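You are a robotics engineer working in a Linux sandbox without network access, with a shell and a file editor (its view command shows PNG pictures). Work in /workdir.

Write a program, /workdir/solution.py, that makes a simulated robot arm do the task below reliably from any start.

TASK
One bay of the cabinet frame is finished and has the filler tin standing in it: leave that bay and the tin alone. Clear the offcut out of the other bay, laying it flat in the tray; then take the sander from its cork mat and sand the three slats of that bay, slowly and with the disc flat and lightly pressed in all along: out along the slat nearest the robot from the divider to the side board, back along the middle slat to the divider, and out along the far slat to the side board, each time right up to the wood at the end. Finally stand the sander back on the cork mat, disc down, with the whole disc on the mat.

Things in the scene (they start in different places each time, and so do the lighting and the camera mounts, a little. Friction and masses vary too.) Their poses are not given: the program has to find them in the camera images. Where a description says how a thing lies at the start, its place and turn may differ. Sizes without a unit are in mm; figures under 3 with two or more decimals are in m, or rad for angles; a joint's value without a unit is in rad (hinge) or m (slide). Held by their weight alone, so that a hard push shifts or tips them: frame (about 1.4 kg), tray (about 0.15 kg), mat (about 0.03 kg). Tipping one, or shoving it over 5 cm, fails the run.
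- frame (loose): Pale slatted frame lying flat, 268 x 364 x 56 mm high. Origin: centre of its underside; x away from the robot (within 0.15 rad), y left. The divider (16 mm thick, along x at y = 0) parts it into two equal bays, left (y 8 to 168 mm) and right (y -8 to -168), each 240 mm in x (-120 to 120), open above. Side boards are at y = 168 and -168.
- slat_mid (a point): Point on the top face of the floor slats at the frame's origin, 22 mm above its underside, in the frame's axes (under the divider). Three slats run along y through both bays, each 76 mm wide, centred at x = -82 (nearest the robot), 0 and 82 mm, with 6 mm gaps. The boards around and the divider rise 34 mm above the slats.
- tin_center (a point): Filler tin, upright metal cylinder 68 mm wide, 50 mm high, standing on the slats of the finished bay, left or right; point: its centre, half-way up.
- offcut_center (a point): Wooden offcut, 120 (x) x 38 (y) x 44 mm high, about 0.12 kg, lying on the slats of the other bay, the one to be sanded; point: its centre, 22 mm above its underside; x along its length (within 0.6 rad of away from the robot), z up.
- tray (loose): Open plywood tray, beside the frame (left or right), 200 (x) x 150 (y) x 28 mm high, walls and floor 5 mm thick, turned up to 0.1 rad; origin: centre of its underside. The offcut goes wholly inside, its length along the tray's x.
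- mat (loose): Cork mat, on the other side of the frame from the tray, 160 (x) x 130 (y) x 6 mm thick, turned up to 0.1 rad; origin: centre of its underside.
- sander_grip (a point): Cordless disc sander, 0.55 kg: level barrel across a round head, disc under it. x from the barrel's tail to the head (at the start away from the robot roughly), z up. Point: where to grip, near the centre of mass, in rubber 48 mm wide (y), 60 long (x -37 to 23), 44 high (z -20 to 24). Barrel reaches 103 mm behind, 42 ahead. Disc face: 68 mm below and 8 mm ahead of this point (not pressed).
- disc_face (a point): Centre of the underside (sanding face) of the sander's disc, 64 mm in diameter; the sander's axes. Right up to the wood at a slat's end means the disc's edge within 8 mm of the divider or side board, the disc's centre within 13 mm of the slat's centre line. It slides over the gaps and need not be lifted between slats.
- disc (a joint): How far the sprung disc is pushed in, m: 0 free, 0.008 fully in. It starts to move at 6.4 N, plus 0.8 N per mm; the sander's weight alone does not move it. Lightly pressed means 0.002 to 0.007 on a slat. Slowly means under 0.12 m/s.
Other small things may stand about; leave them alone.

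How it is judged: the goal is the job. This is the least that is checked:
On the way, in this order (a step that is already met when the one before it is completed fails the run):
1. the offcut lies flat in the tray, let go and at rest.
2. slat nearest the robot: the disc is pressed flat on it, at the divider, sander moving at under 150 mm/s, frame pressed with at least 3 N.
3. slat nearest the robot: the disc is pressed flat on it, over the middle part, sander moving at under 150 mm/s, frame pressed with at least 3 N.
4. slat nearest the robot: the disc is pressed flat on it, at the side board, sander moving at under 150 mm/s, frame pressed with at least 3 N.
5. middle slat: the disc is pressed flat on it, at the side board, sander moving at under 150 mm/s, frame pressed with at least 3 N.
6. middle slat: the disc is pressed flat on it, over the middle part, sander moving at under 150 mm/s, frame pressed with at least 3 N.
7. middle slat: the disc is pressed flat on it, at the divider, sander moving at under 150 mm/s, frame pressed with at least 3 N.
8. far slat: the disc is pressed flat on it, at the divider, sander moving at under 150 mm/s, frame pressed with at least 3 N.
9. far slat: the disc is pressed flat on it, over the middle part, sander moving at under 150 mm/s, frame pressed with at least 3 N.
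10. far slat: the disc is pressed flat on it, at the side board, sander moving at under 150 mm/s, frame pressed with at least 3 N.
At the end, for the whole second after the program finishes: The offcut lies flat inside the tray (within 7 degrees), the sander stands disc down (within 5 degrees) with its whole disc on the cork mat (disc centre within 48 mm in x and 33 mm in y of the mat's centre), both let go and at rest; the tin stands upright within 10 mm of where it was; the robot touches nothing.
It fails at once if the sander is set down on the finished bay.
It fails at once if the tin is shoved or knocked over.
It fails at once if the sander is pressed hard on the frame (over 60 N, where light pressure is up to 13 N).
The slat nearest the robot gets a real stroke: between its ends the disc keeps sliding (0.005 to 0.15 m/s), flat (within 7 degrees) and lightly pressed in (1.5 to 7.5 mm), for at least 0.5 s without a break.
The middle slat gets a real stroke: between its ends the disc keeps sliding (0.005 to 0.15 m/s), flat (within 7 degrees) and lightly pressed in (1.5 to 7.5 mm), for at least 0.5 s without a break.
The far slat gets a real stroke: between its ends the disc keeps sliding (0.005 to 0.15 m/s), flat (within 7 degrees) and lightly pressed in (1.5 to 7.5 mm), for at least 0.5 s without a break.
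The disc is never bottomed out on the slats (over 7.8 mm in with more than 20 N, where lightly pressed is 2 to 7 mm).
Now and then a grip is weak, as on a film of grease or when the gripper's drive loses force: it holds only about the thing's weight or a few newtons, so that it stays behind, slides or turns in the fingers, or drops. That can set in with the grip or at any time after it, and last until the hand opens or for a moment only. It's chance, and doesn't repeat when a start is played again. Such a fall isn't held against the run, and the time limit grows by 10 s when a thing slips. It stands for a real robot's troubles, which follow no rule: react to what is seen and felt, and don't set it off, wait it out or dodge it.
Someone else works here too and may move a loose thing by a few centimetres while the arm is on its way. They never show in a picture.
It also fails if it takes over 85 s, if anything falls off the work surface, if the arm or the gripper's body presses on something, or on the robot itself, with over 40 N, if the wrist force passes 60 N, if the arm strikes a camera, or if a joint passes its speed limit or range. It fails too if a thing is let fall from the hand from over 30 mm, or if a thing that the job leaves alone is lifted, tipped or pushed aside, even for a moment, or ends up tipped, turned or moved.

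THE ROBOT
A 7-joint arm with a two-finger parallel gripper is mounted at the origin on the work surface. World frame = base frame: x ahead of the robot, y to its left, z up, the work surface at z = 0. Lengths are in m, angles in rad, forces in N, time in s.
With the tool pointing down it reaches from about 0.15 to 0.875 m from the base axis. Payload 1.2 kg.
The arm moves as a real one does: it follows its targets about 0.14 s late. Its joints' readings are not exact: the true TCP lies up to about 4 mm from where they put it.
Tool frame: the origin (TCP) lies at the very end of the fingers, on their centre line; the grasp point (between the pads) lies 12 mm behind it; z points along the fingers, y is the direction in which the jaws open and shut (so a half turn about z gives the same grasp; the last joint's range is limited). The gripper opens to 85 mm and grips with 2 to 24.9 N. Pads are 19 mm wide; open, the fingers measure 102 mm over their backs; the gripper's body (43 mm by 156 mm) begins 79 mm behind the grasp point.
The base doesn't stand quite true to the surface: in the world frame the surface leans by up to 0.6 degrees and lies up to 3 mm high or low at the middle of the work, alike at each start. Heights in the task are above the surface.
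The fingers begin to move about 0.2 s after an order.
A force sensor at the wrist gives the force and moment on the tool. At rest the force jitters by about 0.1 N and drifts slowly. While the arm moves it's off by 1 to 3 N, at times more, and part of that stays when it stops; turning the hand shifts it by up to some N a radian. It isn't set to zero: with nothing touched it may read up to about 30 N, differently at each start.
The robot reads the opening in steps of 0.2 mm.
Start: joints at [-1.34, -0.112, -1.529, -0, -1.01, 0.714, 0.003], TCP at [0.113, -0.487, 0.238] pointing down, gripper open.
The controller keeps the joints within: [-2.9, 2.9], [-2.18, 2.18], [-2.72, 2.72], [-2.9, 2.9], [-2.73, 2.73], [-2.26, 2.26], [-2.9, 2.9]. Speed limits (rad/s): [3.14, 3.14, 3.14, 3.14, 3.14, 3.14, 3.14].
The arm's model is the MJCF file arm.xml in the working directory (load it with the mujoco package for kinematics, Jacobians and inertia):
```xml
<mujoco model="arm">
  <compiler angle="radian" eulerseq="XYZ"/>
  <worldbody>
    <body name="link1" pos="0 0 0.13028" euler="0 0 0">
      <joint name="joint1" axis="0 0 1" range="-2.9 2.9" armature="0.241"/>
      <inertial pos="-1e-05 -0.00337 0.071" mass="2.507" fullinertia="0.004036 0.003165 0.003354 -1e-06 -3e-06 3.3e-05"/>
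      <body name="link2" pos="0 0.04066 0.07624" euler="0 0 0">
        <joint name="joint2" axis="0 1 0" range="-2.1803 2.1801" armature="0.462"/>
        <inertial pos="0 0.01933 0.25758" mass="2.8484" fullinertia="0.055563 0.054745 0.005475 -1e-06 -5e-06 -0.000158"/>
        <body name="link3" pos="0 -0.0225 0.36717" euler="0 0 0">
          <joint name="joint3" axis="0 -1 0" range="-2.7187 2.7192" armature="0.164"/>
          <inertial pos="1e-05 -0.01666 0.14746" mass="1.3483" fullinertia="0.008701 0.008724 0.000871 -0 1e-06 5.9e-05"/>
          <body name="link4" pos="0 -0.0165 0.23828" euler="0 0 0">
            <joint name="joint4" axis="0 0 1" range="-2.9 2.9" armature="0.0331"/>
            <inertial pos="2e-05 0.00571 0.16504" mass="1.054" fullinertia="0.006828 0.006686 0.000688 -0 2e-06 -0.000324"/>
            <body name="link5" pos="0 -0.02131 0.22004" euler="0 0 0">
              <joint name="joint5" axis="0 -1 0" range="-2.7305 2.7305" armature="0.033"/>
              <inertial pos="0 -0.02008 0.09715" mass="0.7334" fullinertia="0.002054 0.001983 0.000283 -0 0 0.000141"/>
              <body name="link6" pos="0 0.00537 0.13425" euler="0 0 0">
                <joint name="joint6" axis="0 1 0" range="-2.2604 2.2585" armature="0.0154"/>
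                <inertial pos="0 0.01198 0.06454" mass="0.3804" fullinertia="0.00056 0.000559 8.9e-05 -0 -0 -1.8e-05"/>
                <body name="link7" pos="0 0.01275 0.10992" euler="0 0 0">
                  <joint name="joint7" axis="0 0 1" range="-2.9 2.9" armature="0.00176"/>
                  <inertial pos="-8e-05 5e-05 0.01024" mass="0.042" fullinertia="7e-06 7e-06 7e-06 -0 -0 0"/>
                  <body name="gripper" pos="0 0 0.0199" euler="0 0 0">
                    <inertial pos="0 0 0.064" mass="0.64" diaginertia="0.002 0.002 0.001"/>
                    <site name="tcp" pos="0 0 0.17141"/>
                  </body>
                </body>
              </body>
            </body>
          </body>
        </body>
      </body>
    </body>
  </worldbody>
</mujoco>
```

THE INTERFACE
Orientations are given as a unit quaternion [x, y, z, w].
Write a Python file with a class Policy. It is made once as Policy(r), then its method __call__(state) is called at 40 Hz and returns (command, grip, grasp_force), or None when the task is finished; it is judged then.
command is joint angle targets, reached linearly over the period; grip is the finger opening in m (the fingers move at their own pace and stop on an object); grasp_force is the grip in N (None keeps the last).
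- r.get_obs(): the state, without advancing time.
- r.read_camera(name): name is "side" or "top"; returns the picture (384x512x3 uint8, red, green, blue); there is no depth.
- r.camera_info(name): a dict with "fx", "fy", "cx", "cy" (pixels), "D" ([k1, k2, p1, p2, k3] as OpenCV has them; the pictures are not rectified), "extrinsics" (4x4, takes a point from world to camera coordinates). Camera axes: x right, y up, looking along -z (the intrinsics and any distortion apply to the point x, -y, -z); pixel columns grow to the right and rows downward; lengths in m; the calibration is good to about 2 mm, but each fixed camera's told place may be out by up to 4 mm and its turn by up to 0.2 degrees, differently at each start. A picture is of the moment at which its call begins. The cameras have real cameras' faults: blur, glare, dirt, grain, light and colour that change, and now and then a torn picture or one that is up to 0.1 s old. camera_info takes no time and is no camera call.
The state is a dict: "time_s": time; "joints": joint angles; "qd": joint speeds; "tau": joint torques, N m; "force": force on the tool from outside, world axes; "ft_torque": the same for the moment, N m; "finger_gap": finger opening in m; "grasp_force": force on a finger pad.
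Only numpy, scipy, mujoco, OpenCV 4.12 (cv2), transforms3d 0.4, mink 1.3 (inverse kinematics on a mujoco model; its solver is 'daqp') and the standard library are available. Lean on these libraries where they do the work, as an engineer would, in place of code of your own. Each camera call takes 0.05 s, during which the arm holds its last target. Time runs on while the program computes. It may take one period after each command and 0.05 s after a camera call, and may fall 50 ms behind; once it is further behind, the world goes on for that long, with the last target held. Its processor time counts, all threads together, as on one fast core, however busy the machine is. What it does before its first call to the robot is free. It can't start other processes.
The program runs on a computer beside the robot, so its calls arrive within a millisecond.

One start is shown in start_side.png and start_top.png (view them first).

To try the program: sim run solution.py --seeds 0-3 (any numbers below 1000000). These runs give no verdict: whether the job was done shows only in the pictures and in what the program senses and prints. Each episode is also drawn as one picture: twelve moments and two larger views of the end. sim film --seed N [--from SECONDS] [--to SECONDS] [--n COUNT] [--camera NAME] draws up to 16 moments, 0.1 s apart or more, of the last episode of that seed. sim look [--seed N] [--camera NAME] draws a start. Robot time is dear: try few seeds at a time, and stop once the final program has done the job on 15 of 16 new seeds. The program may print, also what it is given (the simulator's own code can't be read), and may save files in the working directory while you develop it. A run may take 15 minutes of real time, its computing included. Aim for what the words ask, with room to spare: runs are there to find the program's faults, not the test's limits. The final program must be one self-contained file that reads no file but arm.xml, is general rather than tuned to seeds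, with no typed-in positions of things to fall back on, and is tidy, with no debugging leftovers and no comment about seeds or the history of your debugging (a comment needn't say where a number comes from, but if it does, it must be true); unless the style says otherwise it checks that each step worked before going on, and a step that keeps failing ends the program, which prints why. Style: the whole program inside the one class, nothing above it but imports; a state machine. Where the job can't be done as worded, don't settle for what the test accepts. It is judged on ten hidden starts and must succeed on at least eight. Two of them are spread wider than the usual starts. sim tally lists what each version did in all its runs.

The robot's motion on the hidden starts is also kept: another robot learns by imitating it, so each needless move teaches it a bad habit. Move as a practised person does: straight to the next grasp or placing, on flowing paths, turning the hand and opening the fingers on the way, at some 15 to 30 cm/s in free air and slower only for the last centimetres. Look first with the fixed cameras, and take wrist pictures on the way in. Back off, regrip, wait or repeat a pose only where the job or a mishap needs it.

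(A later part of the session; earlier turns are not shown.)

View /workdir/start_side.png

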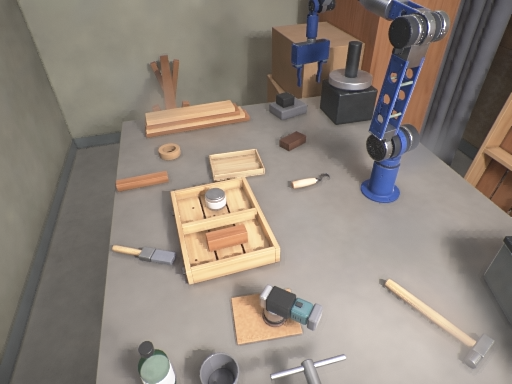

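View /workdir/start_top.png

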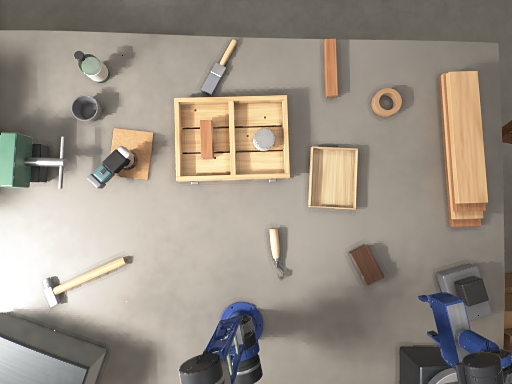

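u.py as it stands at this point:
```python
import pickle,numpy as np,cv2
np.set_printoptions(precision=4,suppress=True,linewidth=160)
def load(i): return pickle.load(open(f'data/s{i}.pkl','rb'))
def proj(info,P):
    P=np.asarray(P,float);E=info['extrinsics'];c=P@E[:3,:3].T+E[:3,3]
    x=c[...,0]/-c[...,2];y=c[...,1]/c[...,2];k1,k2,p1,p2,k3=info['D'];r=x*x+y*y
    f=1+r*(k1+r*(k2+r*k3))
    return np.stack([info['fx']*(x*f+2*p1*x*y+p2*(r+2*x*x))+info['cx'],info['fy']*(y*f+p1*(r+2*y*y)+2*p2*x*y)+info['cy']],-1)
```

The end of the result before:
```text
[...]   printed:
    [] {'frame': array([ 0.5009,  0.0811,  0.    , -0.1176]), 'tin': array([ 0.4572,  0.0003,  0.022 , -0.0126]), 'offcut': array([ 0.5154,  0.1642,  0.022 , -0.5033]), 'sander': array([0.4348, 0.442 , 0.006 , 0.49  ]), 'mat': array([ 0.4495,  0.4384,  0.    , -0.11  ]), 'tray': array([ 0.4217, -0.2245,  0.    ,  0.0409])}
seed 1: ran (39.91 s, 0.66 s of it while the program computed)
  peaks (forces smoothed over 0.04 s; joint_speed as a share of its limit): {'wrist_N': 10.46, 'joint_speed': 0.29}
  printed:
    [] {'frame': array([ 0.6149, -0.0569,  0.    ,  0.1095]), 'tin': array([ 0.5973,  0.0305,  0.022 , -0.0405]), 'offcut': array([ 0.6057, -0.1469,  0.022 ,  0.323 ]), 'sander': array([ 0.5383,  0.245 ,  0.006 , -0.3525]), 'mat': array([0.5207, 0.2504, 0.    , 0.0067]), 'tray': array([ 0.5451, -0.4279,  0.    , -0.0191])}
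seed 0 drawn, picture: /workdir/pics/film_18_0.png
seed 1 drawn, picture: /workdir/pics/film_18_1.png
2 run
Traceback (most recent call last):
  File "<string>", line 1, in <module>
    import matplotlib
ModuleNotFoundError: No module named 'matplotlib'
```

```bash
cd /workdir; cat > pl.py <<'E'
from u import *
import sys
def plot(seed,t0=0,t1=99):
    d=pickle.load(open(f'data/run{seed}.pkl','rb'));L=[l for l in d['log'] if t0<=l['time_s']<=t1]
    A=lambda k:np.array([l[k] for l in L]);t=A('time_s');F=A('force')-L[0]['force'];M=A('ft_torque')-L[0]['ft_torque']
    tcp=A('tcp');z=tcp[:,2]*1e3;sp=np.linalg.norm(np.gradient(tcp[:,:3],t,axis=0),axis=1)
    rows=[('F',F),('M',M),('z tcp,cmd',np.minimum(np.c_[z,A('cmd')[:,2]*1e3],z.min()+(20 if t0 else 300))),('tcp-cmd',((tcp-A('cmd'))[:,:3]*1e3).clip(-6,6)),('speed',sp[:,None]),('gap,gf',np.c_[A('finger_gap')*1e3,A('grasp_force')] if not t0 else np.c_[A('finger_gap')*1e3,A('grasp_force')+20])]
    W,H=1700,230;out=[]
    for n,Y in rows:
        H=400 if n=='F' else 190
        im=np.full((H,W,3),255,np.uint8);lo,hi=Y.min(),Y.max()+1e-6
        X=lambda x:(60+(x-t[0])/(t[-1]-t[0])*(W-70));Yy=lambda y:H-12-(y-lo)/(hi-lo)*(H-24)
        st=10**np.floor(np.log10((hi-lo)/2.5));st*=1 if (hi-lo)/st<13 else 2
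        for y in np.arange(np.ceil(lo/st)*st,hi,st): cv2.line(im,(55,int(Yy(y))),(W,int(Yy(y))),(225,)*3);cv2.putText(im,'%.3g'%round(y,6),(2,int(Yy(y))+4),0,.4,(0,0,0))
        for x in range(int(t[0])+1,int(t[-1])+1): cv2.line(im,(int(X(x)),0),(int(X(x)),H),(235,)*3);cv2.putText(im,str(x),(int(X(x)),H-1),0,.35,(0,0,0))
        for i in range(1,len(L)):
            if L[i]['state']!=L[i-1]['state']: cv2.line(im,(int(X(t[i])),0),(int(X(t[i])),H),(0,150,200));n=='F' and cv2.putText(im,L[i]['state'],(int(X(t[i])),28+12*(i%3)),0,.4,(0,0,0))
        for k in range(Y.shape[1]): cv2.polylines(im,[np.c_[X(t),Yy(Y[:,k])].astype(np.int32)],False,[(0,0,220),(0,150,0),(220,0,0)][k],1,cv2.LINE_AA)
        cv2.putText(im,n,(70,14),0,.5,(0,0,0));im[-1]=0;out.append(im)
    cv2.imwrite(f'pics/p{seed}.png',np.vstack(out))
if __name__=='__main__': plot(sys.argv[1],*map(float,sys.argv[2:]))
E
python pl.py 0; python pl.py 1 16 36
```

View /workdir/pics/film_18_0.png

View /workdir/pics/p0.png

View /workdir/pics/p1.png

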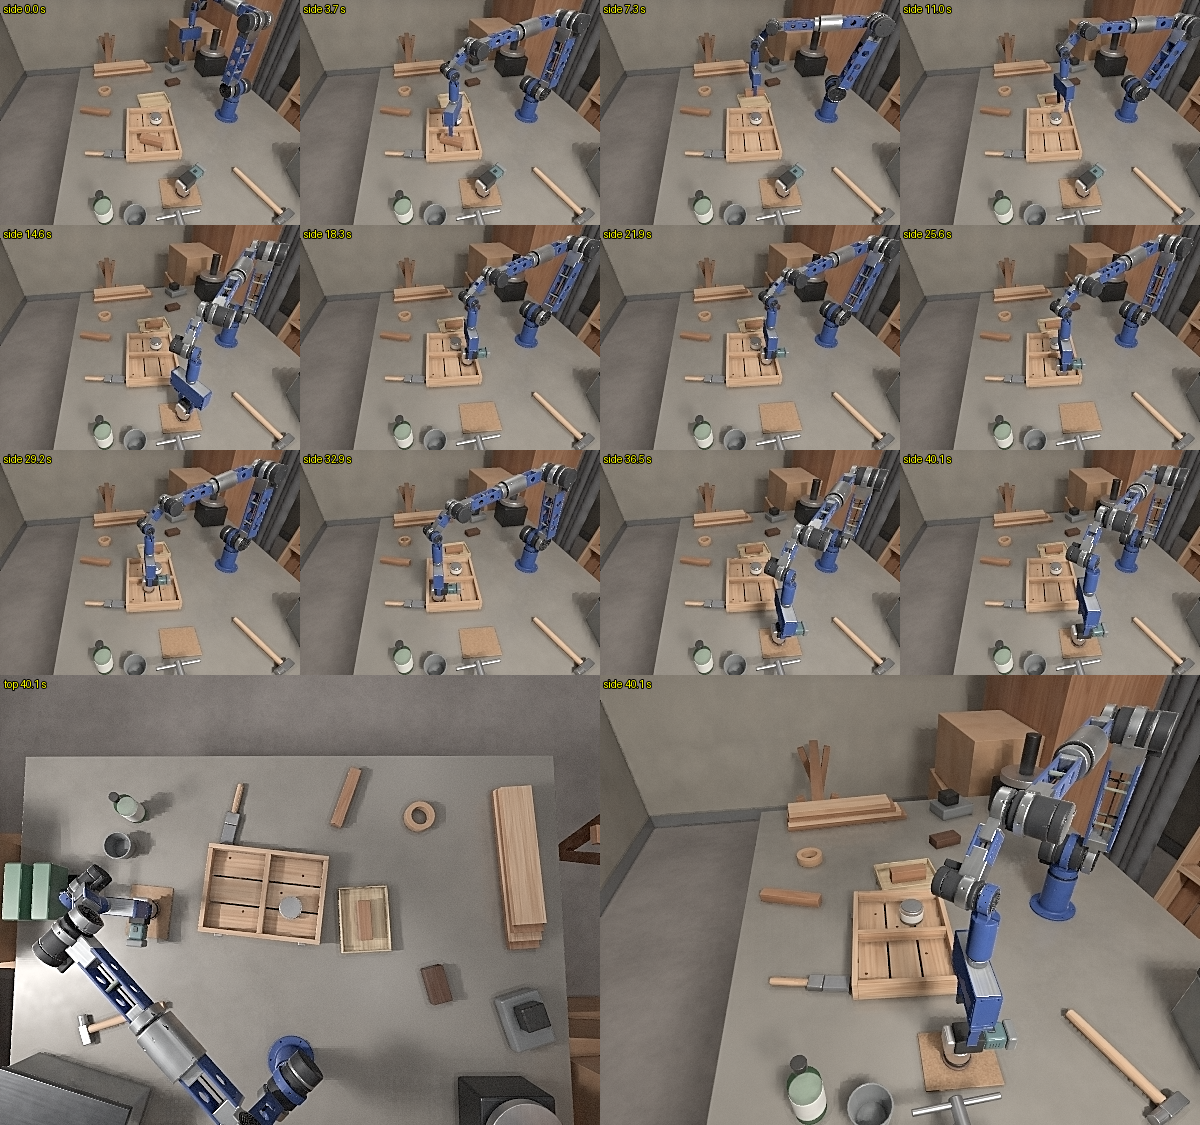

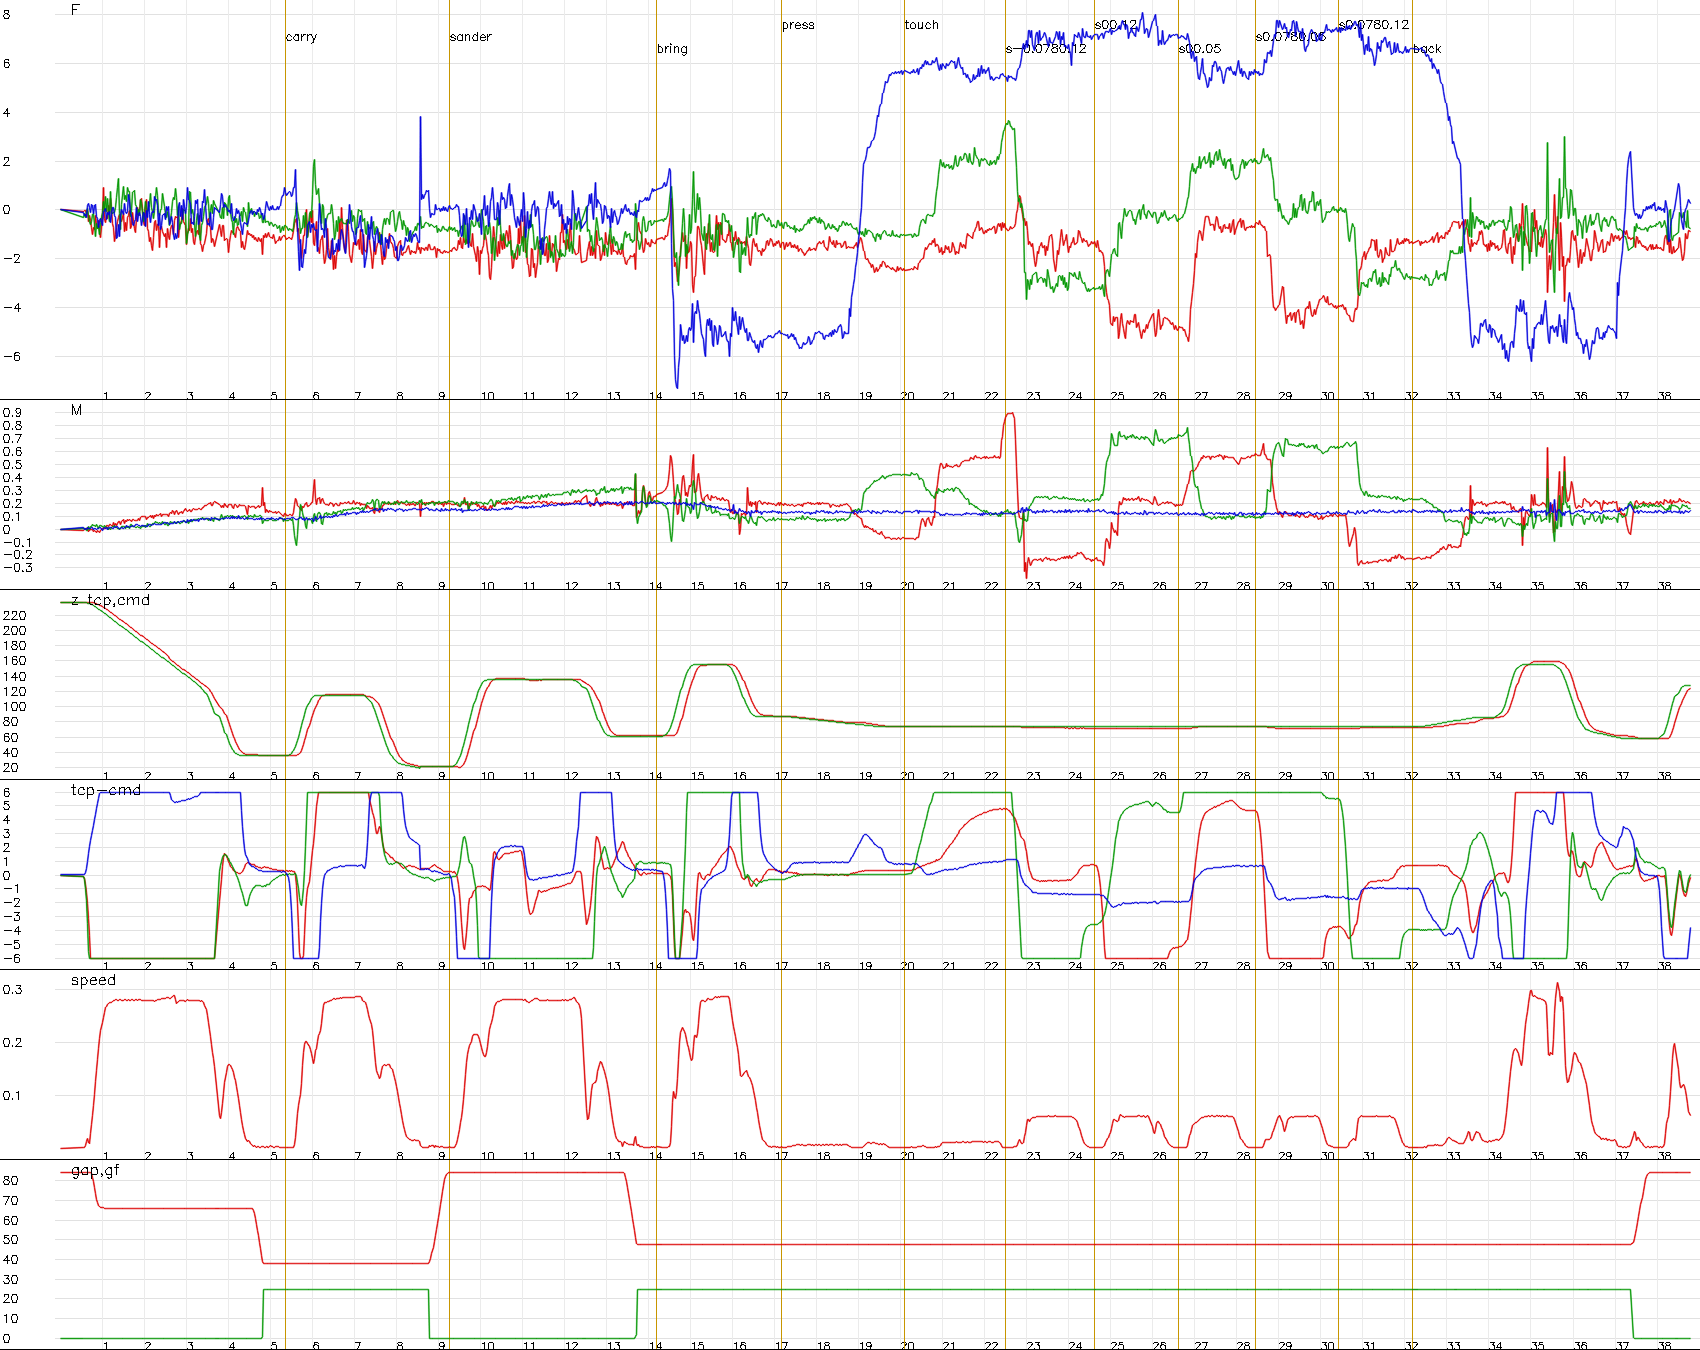

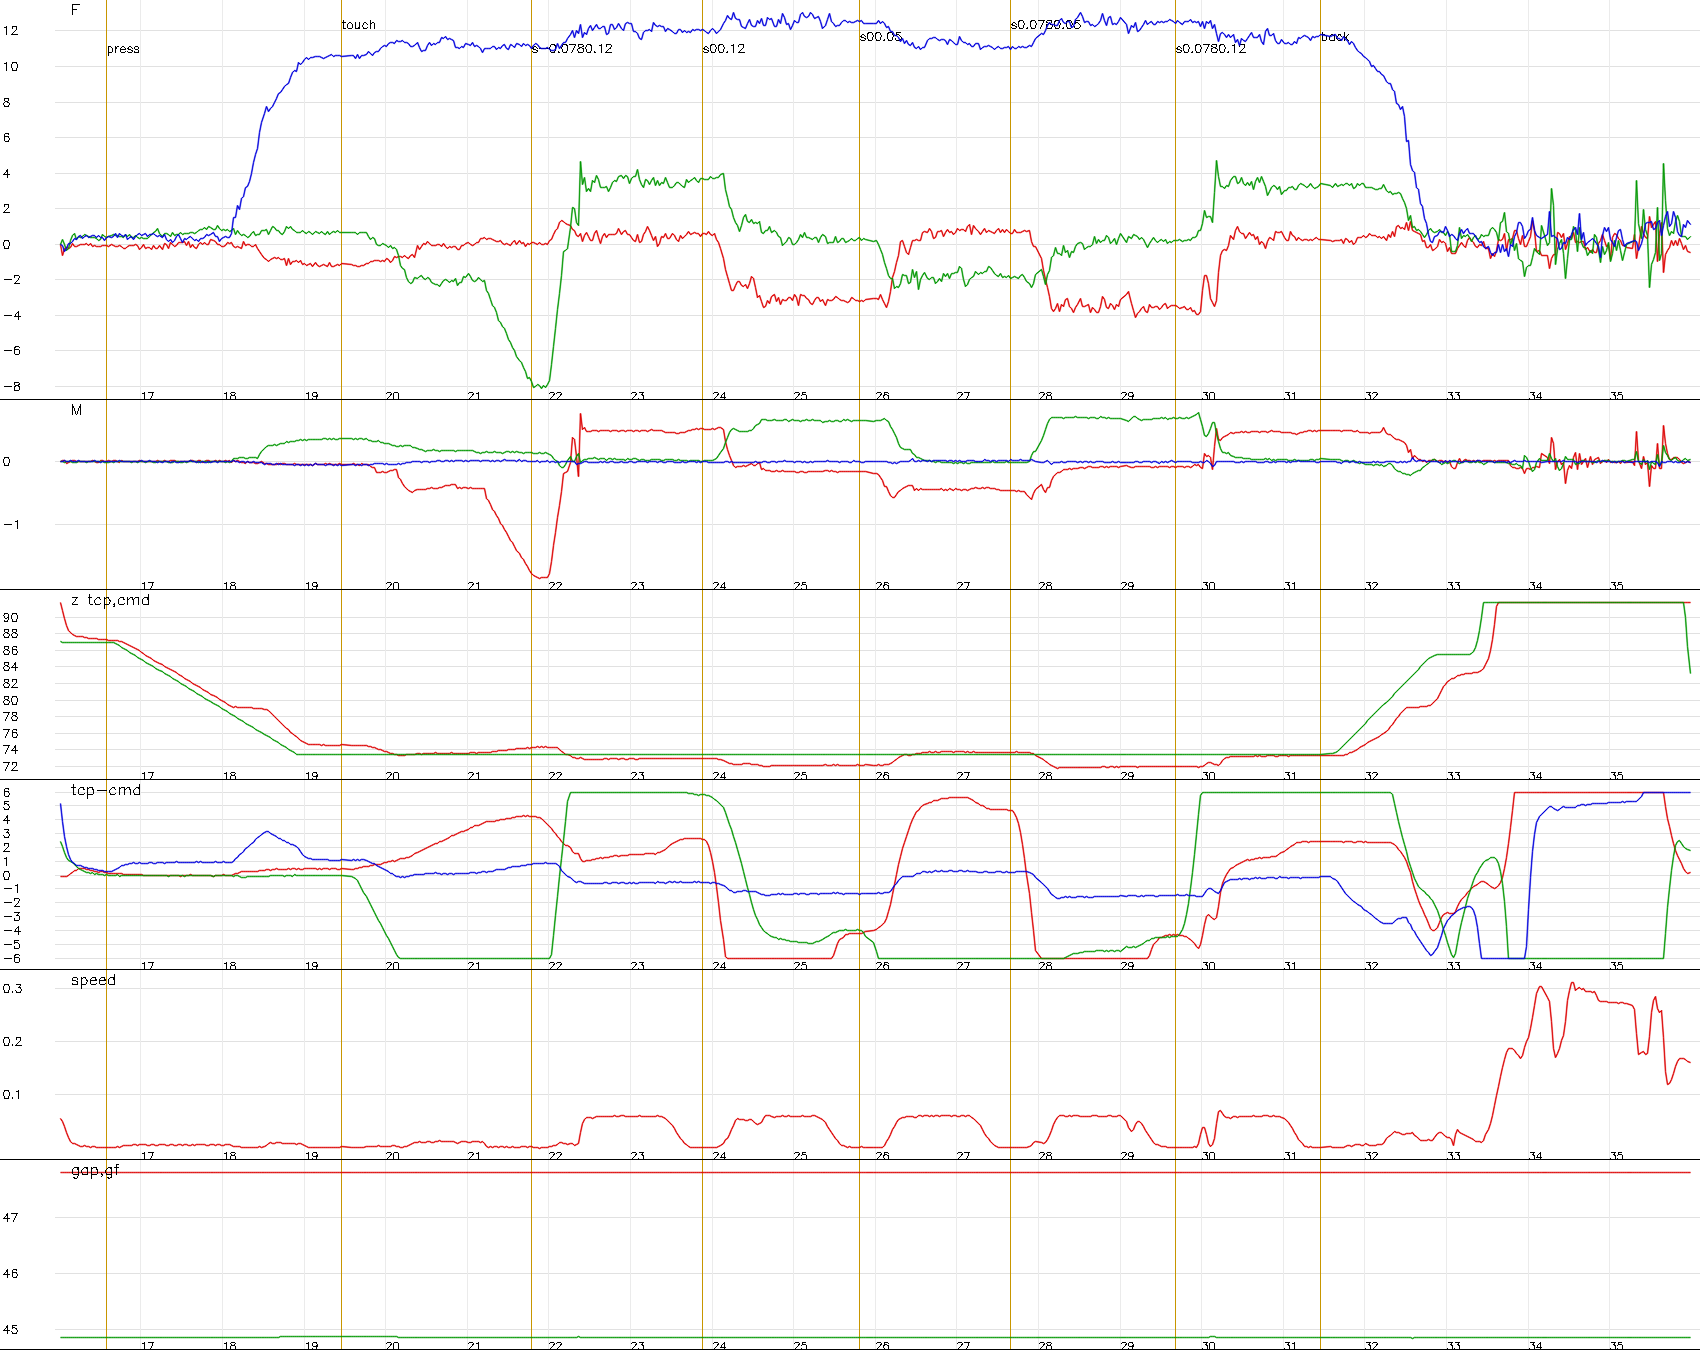

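```bash
cd /workdir; cat > j.py <<'E'
from u import *
import mujoco,sys
m=mujoco.MjModel.from_xml_path('arm.xml');dd=mujoco.MjData(m)
d=pickle.load(open(f'data/run{sys.argv[1]}.pkl','rb'));L=d['log']
np.set_printoptions(precision=1,linewidth=220)
for i in range(6,len(L),int(sys.argv[4])):
    l=L[i]
    if not float(sys.argv[2])<l['time_s']<float(sys.argv[3]): continue
    dd.qpos[:]=l['joints'];mujoco.mj_kinematics(m,dd);z=dd.site('tcp').xmat.reshape(3,3)[:,2]
    f=lambda a,p='%6.1f':' '.join(p%x for x in a)
    print('%.2f %-8.8s'%(l['time_s'],l['state']),f((l['joints']-(L[i-6]['q']*.6+L[i-7]['q']*.4))*1e3,'%5.1f'),'|',f(l['tau'][[0,3,4,5,6]],'%5.2f'),'|',f(np.degrees(z[:2]),'%4.1f'),'|',f((l['tcp']-L[i-6]['cmd'])*1e3,'%5.1f'),'|',f(l['tcp'][:3]*1e3))
print(np.percentile([l['cpu']*1e3 for l in L],[50,99]))
E
python j.py 1 12 38 10
```

```text
12.11 sander    -0.0  -0.1   2.9  -0.0  -0.2   2.3   1.1 |  0.60 -0.50  1.74 -0.07 -0.00 |  0.0  0.0 |   0.6   0.2   3.1  -1.1 |  538.9  245.3   86.9
12.36 sander    -2.1  -0.5   3.0   0.0  -3.4  -1.7   1.0 |  0.90 -0.51  1.76  0.13  0.04 |  0.1  0.0 |   1.1  -0.8   1.9  -3.1 |  539.5  244.2   63.8
12.61 sander    -4.1  -0.3   0.8  -0.3  -0.1  -0.8   0.6 |  0.75 -0.33  1.71  0.21 -0.03 |  0.1  0.0 |   1.7  -2.1   0.6  -4.7 |  540.0  243.0   61.6
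12.86 sander    -0.6  -0.2   0.2  -0.7   0.1   0.2   0.4 |  0.78 -0.20  1.69  0.16 -0.02 |  0.0 -0.0 |   0.4  -0.5   0.3  -0.9 |  538.7  244.5   61.3
13.11 sander    -0.4  -0.2   0.3  -2.6   0.3   4.4   0.4 |  1.37  0.25  1.65  0.20 -0.02 | -0.1 -0.2 |  -0.4  -1.5   0.3  -0.3 |  537.9  243.5   61.3
13.36 bring     -0.2  -0.2   0.3  -2.8   0.2   4.4   0.3 |  1.54  0.49  1.67  0.28 -0.05 | -0.1 -0.2 |  -0.5  -1.5   0.3   0.2 |  537.9  243.6   61.3
13.71 bring     -0.4   0.7  -1.1  -1.3  -1.9  -1.0  -0.1 |  1.83  0.87  0.88 -0.10 -0.07 | -0.1 -0.1 |  -0.7  -1.1  -1.5   0.0 |  537.6  243.9   61.2
13.96 bring      7.0   5.8  -3.6   6.5  -7.5  -1.3  -0.4 |  0.40 -0.44  1.33  0.08  0.04 | -1.0 -0.0 |  -7.4   3.9  -8.0   6.4 |  530.9  248.9   86.3
14.21 bring      5.3   1.8 -11.3   6.8   3.9  -2.1  -9.6 | -2.21 -0.58  1.07  0.28 -0.05 | -0.5  0.2 |  -4.9   5.1  -8.3  13.1 |  533.4  242.2  134.5
14.46 bring      5.7   2.7  -1.0   6.5   2.3  -1.4  -8.0 | -1.03 -0.54  1.17  0.10 -0.03 | -0.1  0.3 |  -1.1   8.6  -1.9   9.9 |  536.7  191.2  153.1
14.71 bring      5.6   4.6   2.0   6.1  -1.1  -0.7  -9.3 | -0.74 -0.49  1.33 -0.05 -0.03 | -0.2  0.3 |  -0.8   8.3  -1.6  11.2 |  536.5  120.9  153.4
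14.96 bring      2.2   5.1   2.5   6.1  -0.9  -0.6 -12.0 | -0.72 -0.48  1.35 -0.05 -0.02 | -0.2  0.3 |   0.3   6.5  -1.4  10.5 |  537.1   49.1  153.6
15.21 bring      0.5   4.3   2.0   5.7  -0.8  -1.0 -10.7 | -0.72 -0.31  1.37 -0.05 -0.03 | -0.1  0.3 |   0.7   5.3  -1.3   7.5 |  536.9  -22.0  153.7
15.46 bring      4.1  -0.3  -7.7   4.7   0.8  -0.9  -4.1 |  0.30 -0.16  1.89 -0.03 -0.02 | -0.3  0.3 |  -1.9   6.7  -3.7   5.1 |  533.7  -87.6  149.6
15.71 bring      4.6  -1.6  -2.4   1.5   3.0  -0.9   1.3 |  0.04  0.13  1.98  0.12 -0.05 |  0.2  0.0 |   1.2   3.1   1.3   3.0 |  536.6 -117.6  129.7
15.96 bring      2.6  -0.1   1.8   4.0  -4.0  -0.5  -2.0 | -0.81 -0.57  2.13  0.16 -0.02 | -0.0  0.2 |   0.1   3.0   1.6   4.0 |  535.5 -118.0   95.9
16.21 bring      0.3  -0.3   1.1   1.3  -1.2  -0.4  -1.7 | -0.71 -0.51  2.04  0.27  0.07 |  0.1  0.1 |   0.4   0.6   0.7   1.8 |  535.8 -120.4   87.7
16.46 bring     -0.0  -0.3   0.4   0.4  -0.1  -0.1  -0.6 | -0.69 -0.55  2.07  0.23  0.03 |  0.0  0.0 |   0.3   0.1   0.4   0.5 |  535.7 -120.9   87.4
16.71 press     -0.0  -0.1   0.1   0.1   0.1  -0.0  -0.2 | -0.64 -0.56  2.02  0.28  0.04 |  0.0  0.0 |   0.1   0.0   0.1   0.2 |  535.6 -121.0   87.1
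16.96 press     -0.1   0.1  -0.1   0.1   0.2  -0.1  -0.1 | -0.55 -0.53  2.05  0.27  0.02 |  0.0  0.0 |   0.0  -0.0  -0.0  -0.0 |  535.5 -121.0   86.1
17.21 press     -0.1   0.1  -0.1   0.0   0.1  -0.0  -0.0 | -0.51 -0.57  2.02  0.28  0.04 | -0.0  0.0 |  -0.0  -0.0  -0.0  -0.1 |  535.4 -121.0   84.6
17.46 press     -0.1   0.0  -0.1   0.0   0.1   0.1  -0.0 | -0.45 -0.55  2.07  0.27  0.02 | -0.0  0.0 |  -0.0  -0.1   0.0  -0.1 |  535.4 -121.0   83.1
17.71 press     -0.1   0.0  -0.1   0.0   0.1   0.0  -0.0 | -0.38 -0.55  2.02  0.28  0.06 | -0.0  0.0 |  -0.0  -0.1   0.0  -0.1 |  535.4 -121.1   81.6
17.96 press     -0.1   0.0  -0.0  -0.1   0.1   0.1  -0.0 | -0.29 -0.56  2.08  0.20  0.07 | -0.0 -0.0 |  -0.0  -0.1   0.0  -0.1 |  535.4 -121.0   80.1
18.21 press     -0.1  -0.4   0.5  -0.1   0.3   0.7   4.6 | -0.24 -0.53  1.99  0.14  0.02 |  0.0 -0.0 |   0.2  -0.1   0.6  -4.6 |  535.6 -121.1   79.2
18.46 press     -0.0  -1.2   2.0  -0.0   1.1   4.3   3.1 | -0.17 -0.54  1.73 -0.22 -0.07 |  0.0 -0.0 |   0.3  -0.1   1.9  -3.1 |  535.8 -121.1   79.0
18.71 press      0.2  -1.3   1.8  -0.3   0.2   2.3   1.4 | -0.28 -0.43  1.83 -0.57 -0.12 |  0.0 -0.0 |   0.4  -0.1   1.7  -1.1 |  535.9 -121.0   77.3
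18.96 press      0.3  -0.8   1.1  -0.2   0.2   1.1   0.7 | -0.42 -0.35  1.79 -0.64 -0.02 |  0.0 -0.0 |   0.4  -0.0   1.1  -0.4 |  535.9 -121.0   75.2
19.21 press      0.3  -0.8   1.2  -0.2   0.0   1.0   0.6 | -0.42 -0.29  1.78 -0.65 -0.09 |  0.1 -0.0 |   0.4  -0.0   1.1  -0.3 |  535.9 -121.0   74.6
19.46 touch      0.3  -0.8   1.3  -0.3   0.1   1.0   0.6 | -0.45 -0.28  1.75 -0.69 -0.11 |  0.1 -0.0 |   0.5  -0.0   1.1  -0.3 |  535.9 -121.0   74.6
19.81 touch     -0.3  -0.5   1.2  -0.3   0.4   0.9   0.1 |  0.81 -0.31  1.71 -0.57  0.01 |  0.1 -0.0 |   0.5  -0.5   0.9  -0.3 |  535.9 -121.0   74.4
20.06 touch     -2.2   2.0   2.0  -4.1   1.7   0.1  -0.5 |  1.20 -0.17  1.43 -0.40  0.02 |  0.0 -0.2 |   0.8  -3.1   0.1  -0.9 |  535.9 -120.8   73.6
20.31 touch     -3.8   3.1   2.6  -8.2   2.8  -0.9  -1.3 |  2.43  0.44  1.21 -0.32 -0.01 |  0.1 -0.5 |   1.1  -5.6  -0.1  -0.8 |  535.9 -120.4   73.4
20.56 touch     -4.3   3.2   2.8  -8.1   3.7  -2.0  -1.5 |  2.16  0.36  1.08 -0.20 -0.00 |  0.2 -0.5 |   1.9  -6.0   0.1  -1.1 |  536.4 -117.7   73.6
20.81 touch     -4.2   3.3   2.9  -8.0   3.7  -4.1  -6.8 |  2.04  0.42  1.10 -0.17  0.05 |  0.3 -0.5 |   2.6  -6.0   0.1   4.3 |  536.7 -114.8   73.6
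21.06 touch     -4.2   3.2   2.9  -8.1   3.7  -6.2  -9.6 |  2.18  0.39  1.06 -0.20  0.04 |  0.4 -0.6 |   3.3  -6.2   0.2   7.1 |  537.0 -112.0   73.7
21.31 touch     -4.8   3.3   3.0  -9.6   4.5  -7.0  -9.6 |  2.95  0.86  0.89 -0.05  0.02 |  0.5 -0.6 |   3.7  -7.1   0.3   6.8 |  537.2 -109.9   73.8
21.56 touch     -7.2   3.2   3.3 -13.1   5.3  -7.8  -9.8 |  4.45  1.77  0.71  0.06  0.05 |  0.6 -0.9 |   4.0  -9.8   0.6   5.5 |  537.1 -109.6   74.1
21.81 s-0.0780  -9.7   3.3   3.6 -16.3   6.1  -8.5  -9.8 |  5.71  2.58  0.57  0.22  0.04 |  0.7 -1.1 |   4.2 -12.4   0.8   3.6 |  537.0 -109.3   74.3
22.06 s-0.0780  -9.6   2.4   2.7 -15.5   6.2  -8.6  -9.8 |  2.21  2.58  0.52  0.18  0.03 |  0.7 -1.0 |   4.0 -11.7   0.8   3.5 |  536.9 -109.5   74.3
22.31 s-0.0780   0.1  -0.7  -2.4   0.7   5.0  -5.7  -2.1 | -0.79 -0.57  0.45  0.11 -0.03 |  0.5 -0.1 |   2.6   0.4  -0.5   2.0 |  536.9 -110.7   73.0
22.56 s-0.0780   8.1  -1.1  -3.0   2.8   4.4  -2.0  -1.2 | -2.40 -0.95  0.61 -0.02 -0.01 |  0.3  0.1 |   2.1   5.7  -0.6   8.7 |  538.1 -120.3   72.9
22.81 s-0.0780   8.6  -1.1  -2.9   2.7   4.4  -2.0  -1.1 | -2.40 -0.98  0.62  0.02 -0.04 |  0.3  0.1 |   2.4   5.9  -0.6   9.1 |  540.0 -135.0   72.9
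23.06 s-0.0780   8.6  -1.1  -3.0   2.7   4.2  -1.9  -1.1 | -2.43 -1.02  0.68  0.07 -0.01 |  0.3  0.1 |   2.4   6.0  -0.6   9.2 |  541.7 -149.8   72.9
23.31 s-0.0780   8.7  -1.1  -3.0   2.7   4.1  -1.7  -1.2 | -2.42 -0.97  0.66  0.05 -0.04 |  0.3  0.1 |   2.5   6.1  -0.6   9.3 |  543.4 -164.7   72.9
23.56 s-0.0780   9.8  -2.2  -4.1   2.6   4.4  -1.8   0.5 | -1.97 -0.99  0.60  0.03 -0.07 |  0.3  0.1 |   2.6   6.4  -0.5   8.8 |  545.0 -177.6   73.0
23.81 s-0.0780   9.2  -1.7  -3.5   2.8   4.1  -1.6  -0.4 | -2.47 -0.99  0.70  0.02 -0.02 |  0.3  0.1 |   2.6   5.8  -0.6   9.0 |  545.2 -179.8   72.9
24.06 s00.12     9.2  -0.9  -2.6   2.7   3.5  -1.3  -0.6 | -1.66 -0.96  0.78 -0.03 -0.00 |  0.2  0.1 |   2.6   5.8  -0.6   9.2 |  545.2 -179.8   72.9
24.31 s00.12     4.8  -0.1  -2.5  -0.5   0.6   1.1  -0.7 |  0.85 -0.29  1.29 -0.46 -0.03 | -0.2  0.0 |  -1.0   2.8  -1.2   5.6 |  550.5 -181.8   72.3
24.56 s00.12    -2.1  -1.0  -3.5  -4.6   0.2   1.7  -1.4 |  1.19 -0.22  1.41 -0.54  0.01 | -0.3 -0.2 |  -3.5  -2.3  -1.3   0.2 |  563.0 -185.2   72.2
24.81 s00.12    -3.2  -1.1  -3.8  -6.9  -0.4   2.2  -1.6 |  1.68  0.08  1.52 -0.66  0.02 | -0.4 -0.3 |  -4.4  -3.6  -1.4  -0.2 |  576.9 -185.0   72.1
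25.06 s00.12    -3.4  -1.0  -3.8  -6.9  -0.5   2.2  -1.4 |  1.72  0.05  1.54 -0.60 -0.02 | -0.4 -0.3 |  -4.4  -3.9  -1.4  -0.7 |  591.8 -183.6   72.1
25.31 s00.12    -3.5  -1.3  -4.1  -6.9  -0.4   2.1  -1.5 |  1.73  0.08  1.49 -0.67  0.00 | -0.4 -0.3 |  -4.5  -4.0  -1.4  -0.7 |  606.7 -182.1   72.1
25.56 s00.12    -3.9  -3.3  -6.7  -6.9   0.3   2.1  -2.0 |  1.73  0.06  1.50 -0.69  0.02 | -0.4 -0.3 |  -4.6  -4.0  -1.4  -0.6 |  615.4 -181.1   72.1
25.81 s00.05    -3.6  -1.9  -4.9  -6.9  -0.3   2.4  -1.6 |  1.73  0.07  1.58 -0.70  0.04 | -0.4 -0.3 |  -4.2  -4.0  -1.4  -0.8 |  615.9 -181.0   72.1
26.13 s00.05    -3.4  -1.1  -3.8  -8.5  -0.2   2.2  -0.1 |  3.20  0.55  1.73 -0.73  0.03 | -0.4 -0.4 |  -3.8  -4.8  -1.3  -1.8 |  616.2 -180.8   72.2
26.38 s00.05    -4.8   2.8   2.5  -8.9   3.9  -3.8  -1.1 |  2.47  0.74  1.01 -0.17  0.01 |  0.3 -0.6 |   1.8  -7.8  -0.1  -2.1 |  620.4 -171.4   73.4
26.63 s00.05    -4.3   3.3   3.2  -8.8   5.5  -7.8  -9.2 |  2.30  0.73  0.68  0.04  0.07 |  0.6 -0.7 |   4.2  -7.9   0.2   6.5 |  621.1 -156.6   73.7
26.88 s00.05    -4.1   3.3   3.3  -8.9   5.7  -8.0  -9.3 |  2.29  0.76  0.67  0.11  0.04 |  0.7 -0.7 |   4.6  -7.7   0.3   6.8 |  619.9 -141.5   73.8
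27.13 s00.05    -4.2   3.3   3.3  -8.9   5.7  -8.0  -9.2 |  2.27  0.78  0.69  0.07 -0.01 |  0.7 -0.6 |   4.7  -7.6   0.3   6.7 |  618.4 -126.5   73.8
27.38 s00.05    -5.2   4.1   4.1  -8.8   5.2  -7.9 -11.0 |  1.87  0.73  0.74  0.12  0.04 |  0.7 -0.6 |   4.8  -7.6   0.2   7.5 |  617.2 -115.5   73.7
27.63 s00.05    -4.5   3.6   3.5  -8.9   5.5  -8.0  -9.9 |  2.26  0.72  0.69  0.09  0.00 |  0.7 -0.6 |   4.7  -7.1   0.2   7.1 |  617.1 -114.6   73.7
27.88 s0.0780.  -4.5   2.7   2.4  -9.2   5.5  -8.1  -9.7 |  2.60  0.78  0.39  0.15  0.06 |  0.7 -0.6 |   4.2  -7.1   0.2   7.0 |  617.2 -114.5   73.7
28.18 s0.0780.  -4.7   0.7  -1.8  -8.8  -1.6   2.7  -1.0 |  2.26  0.72  1.72 -0.73 -0.01 | -0.5 -0.4 |  -4.1  -5.9  -1.5  -2.1 |  620.3 -112.1   72.0
28.43 s0.0780.  -3.6  -1.0  -4.0  -7.6  -1.4   2.8  -1.5 |  1.63  0.42  1.68 -0.70  0.03 | -0.5 -0.4 |  -4.6  -4.7  -1.6  -0.8 |  634.7 -109.3   71.9
28.68 s0.0780.  -3.3  -1.1  -4.1  -7.4  -1.4   2.8  -1.5 |  1.55  0.35  1.69 -0.74  0.07 | -0.5 -0.3 |  -4.6  -4.5  -1.6  -0.5 |  649.6 -107.4   71.9
28.93 s0.0780.  -3.2  -1.0  -4.0  -7.3  -1.6   2.8  -1.5 |  1.54  0.33  1.70 -0.68  0.03 | -0.5 -0.3 |  -4.6  -4.5  -1.6  -0.5 |  664.5 -105.8   71.9
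29.23 s0.0780.  -3.1  -0.6  -3.4  -7.2  -1.8   3.0  -1.5 |  1.47  0.28  1.68 -0.82  0.04 | -0.5 -0.3 |  -4.4  -4.5  -1.5  -0.6 |  679.6 -104.1   72.0
29.48 s0.0780.  -3.3  -3.0  -6.5  -7.2  -0.6   3.1  -1.8 |  1.57  0.30  1.70 -0.86  0.02 | -0.5 -0.3 |  -4.5  -4.5  -1.5  -0.5 |  685.4 -103.5   72.0
29.73 s0.0780.  -3.3  -2.0  -5.2  -7.2  -1.2   3.4  -1.7 |  1.53  0.26  1.70 -0.93  0.02 | -0.5 -0.3 |  -4.3  -4.5  -1.5  -0.6 |  685.6 -103.5   72.0
29.98 s0.0780.  -2.4  -1.4  -4.3  -3.7  -2.1   3.5  -2.2 | -0.69  0.26  1.82 -0.86 -0.07 | -0.5 -0.1 |  -4.2  -2.2  -1.5   0.3 |  686.1 -103.6   72.0
30.23 s0.0780.   8.1  -1.5  -4.3   1.8   1.9   0.7  -1.2 | -2.71 -0.72  1.20 -0.47 -0.02 | -0.1  0.1 |  -0.3   7.1  -1.1   9.0 |  691.5 -108.3   72.4
30.48 s0.0780.   9.2  -1.5  -3.2   2.5   4.2  -0.8  -1.1 | -2.76 -0.87  0.62 -0.27 -0.06 |  0.2  0.1 |   1.9   7.8  -0.3   9.9 |  695.3 -122.5   73.2
30.73 s0.0780.   9.4  -1.6  -3.2   2.5   4.3  -0.9  -1.1 | -2.77 -0.89  0.61 -0.30 -0.08 |  0.2  0.1 |   2.2   8.0  -0.2  10.2 |  697.3 -137.2   73.3
30.98 s0.0780.   9.6  -1.7  -3.2   2.5   4.3  -1.0  -0.9 | -2.63 -0.91  0.61 -0.27 -0.04 |  0.2  0.1 |   2.4   8.1  -0.2  10.2 |  699.1 -152.0   73.3
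31.23 s0.0780.  10.0  -2.4  -4.3   2.5   4.8  -0.9   0.3 | -2.44 -0.88  0.62 -0.33 -0.02 |  0.2  0.1 |   2.4   7.8  -0.2   9.4 |  700.0 -160.7   73.3
31.58 back       9.7  -2.0  -3.5   2.6   4.3  -0.8  -0.5 | -2.67 -0.91  0.62 -0.32  0.02 |  0.2  0.1 |   2.4   7.7  -0.1   9.9 |  700.1 -160.9   73.4
31.83 back       9.8  -1.7  -3.4   2.7   3.9  -1.0  -0.5 | -2.66 -0.90  0.60 -0.23 -0.06 |  0.2  0.1 |   2.4   7.7  -0.3   9.9 |  700.0 -160.9   73.7
32.08 back       9.7  -0.9  -4.2   2.6   4.3  -1.9  -0.5 | -2.69 -0.89  0.64 -0.19 -0.05 |  0.2  0.1 |   2.3   7.7  -1.4  10.0 |  700.0 -160.9   75.1
32.33 back       7.4   0.1  -3.7   2.3   2.2  -5.5  -0.5 | -2.47 -1.46  0.68  0.25 -0.06 |  0.2  0.1 |   2.3   5.8  -2.0   7.6 |  699.9 -162.7   77.0
32.58 back       0.5   1.2  -2.8  -0.8   0.2  -2.7  -8.3 | -1.31 -0.70  0.73  0.54  0.07 | -0.1 -0.0 |  -0.5   0.2  -2.4   8.9 |  697.2 -168.4   79.1
32.83 back      -3.1   2.4  -4.3  -1.3  -2.8   0.4  -2.6 | -0.52 -0.35  1.48  0.21  0.00 | -0.6  0.1 |  -4.0  -1.9  -4.4  -0.4 |  693.6 -170.4   79.6
33.08 back      -7.7   2.8  -1.5  -2.5  -0.5   0.3  -1.0 |  2.12  0.10  1.37  0.07  0.09 | -0.3 -0.1 |  -2.8  -6.0  -2.8  -6.4 |  694.9 -174.5   82.7
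33.33 back      -0.8   2.8  -0.3   0.0  -0.4   0.4   1.5 |  0.77 -0.02  1.45 -0.03 -0.06 | -0.2  0.1 |  -0.9  -0.4  -2.2  -2.3 |  696.8 -168.9   83.3
33.58 back       1.4   2.1   3.3  -0.0  -5.8   0.3   0.6 |  0.61 -0.09  1.51 -0.02 -0.04 | -0.3  0.1 |  -0.9   1.3  -0.9   0.8 |  696.7 -167.3   89.1
33.83 back      -0.3  -2.2  -0.7  -1.8   0.1  -0.9  -0.5 |  2.55 -0.04  1.14  0.18  0.09 |  0.1 -0.1 |   0.1  -1.2  -0.8   0.3 |  697.2 -168.4  127.6
34.08 back       2.0  -7.1  -3.1  -3.2   6.5  -0.9   4.5 |  2.00  0.22  1.48  0.14  0.02 |  0.6 -0.3 |   3.0  -2.5   3.6  -2.0 |  685.7 -135.7  157.9
34.38 back       9.0  -6.0   1.5   3.3   0.1  -0.5  11.4 |  0.81 -0.43  1.60  0.13  0.05 |  0.5  0.1 |   2.9   4.6   4.8  -1.8 |  658.7  -64.9  159.8
34.63 back       4.5  -2.4   6.9   3.0  -2.3   0.1   7.4 |  0.74 -0.29  1.98  0.09  0.05 |  0.4  0.2 |   3.1   1.4   5.1  -2.3 |  631.6   -3.5  160.1
34.88 back       9.4  -2.2   7.4   2.5  -2.7   0.0   5.3 |  0.80 -0.21  2.07  0.12  0.02 |  0.4  0.2 |   2.5   4.3   5.2   4.8 |  603.8   63.8  160.2
35.13 back       6.5  -2.0   7.9   2.5  -2.7  -0.1   7.6 |  0.86 -0.26  2.10  0.13  0.06 |  0.4  0.2 |   2.3   2.7   5.2  -0.5 |  576.4  126.6  160.2
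35.43 back       8.4  -2.6   7.3   2.9  -2.5  -0.2  10.5 |  0.83 -0.37  2.08  0.20  0.03 |  0.4  0.3 |   1.2   3.8   5.3  -1.6 |  548.1  192.3  160.3
35.68 back       5.1  -3.4   4.0   5.9   2.9  -0.2  -3.6 | -2.89 -1.36  1.97  0.15  0.04 |  0.4  0.6 |   1.1   4.8   5.1   8.8 |  525.7  245.9  152.8
35.93 back       2.3  -4.3   0.8   0.7   1.2   0.6  -0.4 |  0.77 -0.54  2.17  0.02  0.04 |  0.3  0.2 |   0.2   1.9   4.6   2.6 |  520.9  252.3  118.1
36.18 back       1.3  -3.7   2.9   0.5  -2.9   0.4   0.9 | -0.33 -0.51  2.12 -0.05 -0.02 |  0.2  0.1 |   0.1   1.1   4.5   0.3 |  520.8  251.5   82.1
36.43 back      -2.2  -1.3   1.3   0.2  -1.1  -0.0   0.8 | -0.26 -0.47  2.07 -0.01 -0.02 |  0.1  0.0 |   0.9  -0.9   1.5  -3.0 |  521.6  249.5   67.8
36.68 back      -2.7  -0.3   0.3  -0.3   0.2  -0.3  -1.7 |  0.82 -0.25  2.05  0.15  0.02 |  0.1  0.0 |   1.1  -1.4   0.5  -1.0 |  521.7  249.0   63.8
36.93 back      -1.2  -0.6   1.0  -0.8   1.0   1.9  -2.0 |  1.16  0.01  1.84  0.15  0.08 |  0.1 -0.0 |   0.8  -0.7   1.1   1.0 |  521.5  249.7   61.4
37.18 back      -0.5  -1.9   2.9  -2.2  -0.1   3.7  -0.7 |  1.28  0.22  1.85 -0.49  0.08 |  0.1 -0.1 |   1.0  -0.7   2.7   0.7 |  521.7  249.7   60.9
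37.50 back       4.5   0.1  -0.1   1.4   0.8  -1.2   1.5 | -0.19 -0.51  1.35  0.09 -0.08 |  0.1  0.1 |  -0.8   3.1  -0.0   2.6 |  519.9  253.5   58.2
37.75 back       3.0   0.2  -0.1   0.5   0.7  -1.3   0.6 | -0.75 -0.50  1.11  0.15  0.02 |  0.1  0.1 |  -0.3   2.0  -0.1   2.4 |  520.4  252.4   58.1
[0.  2.1]
```

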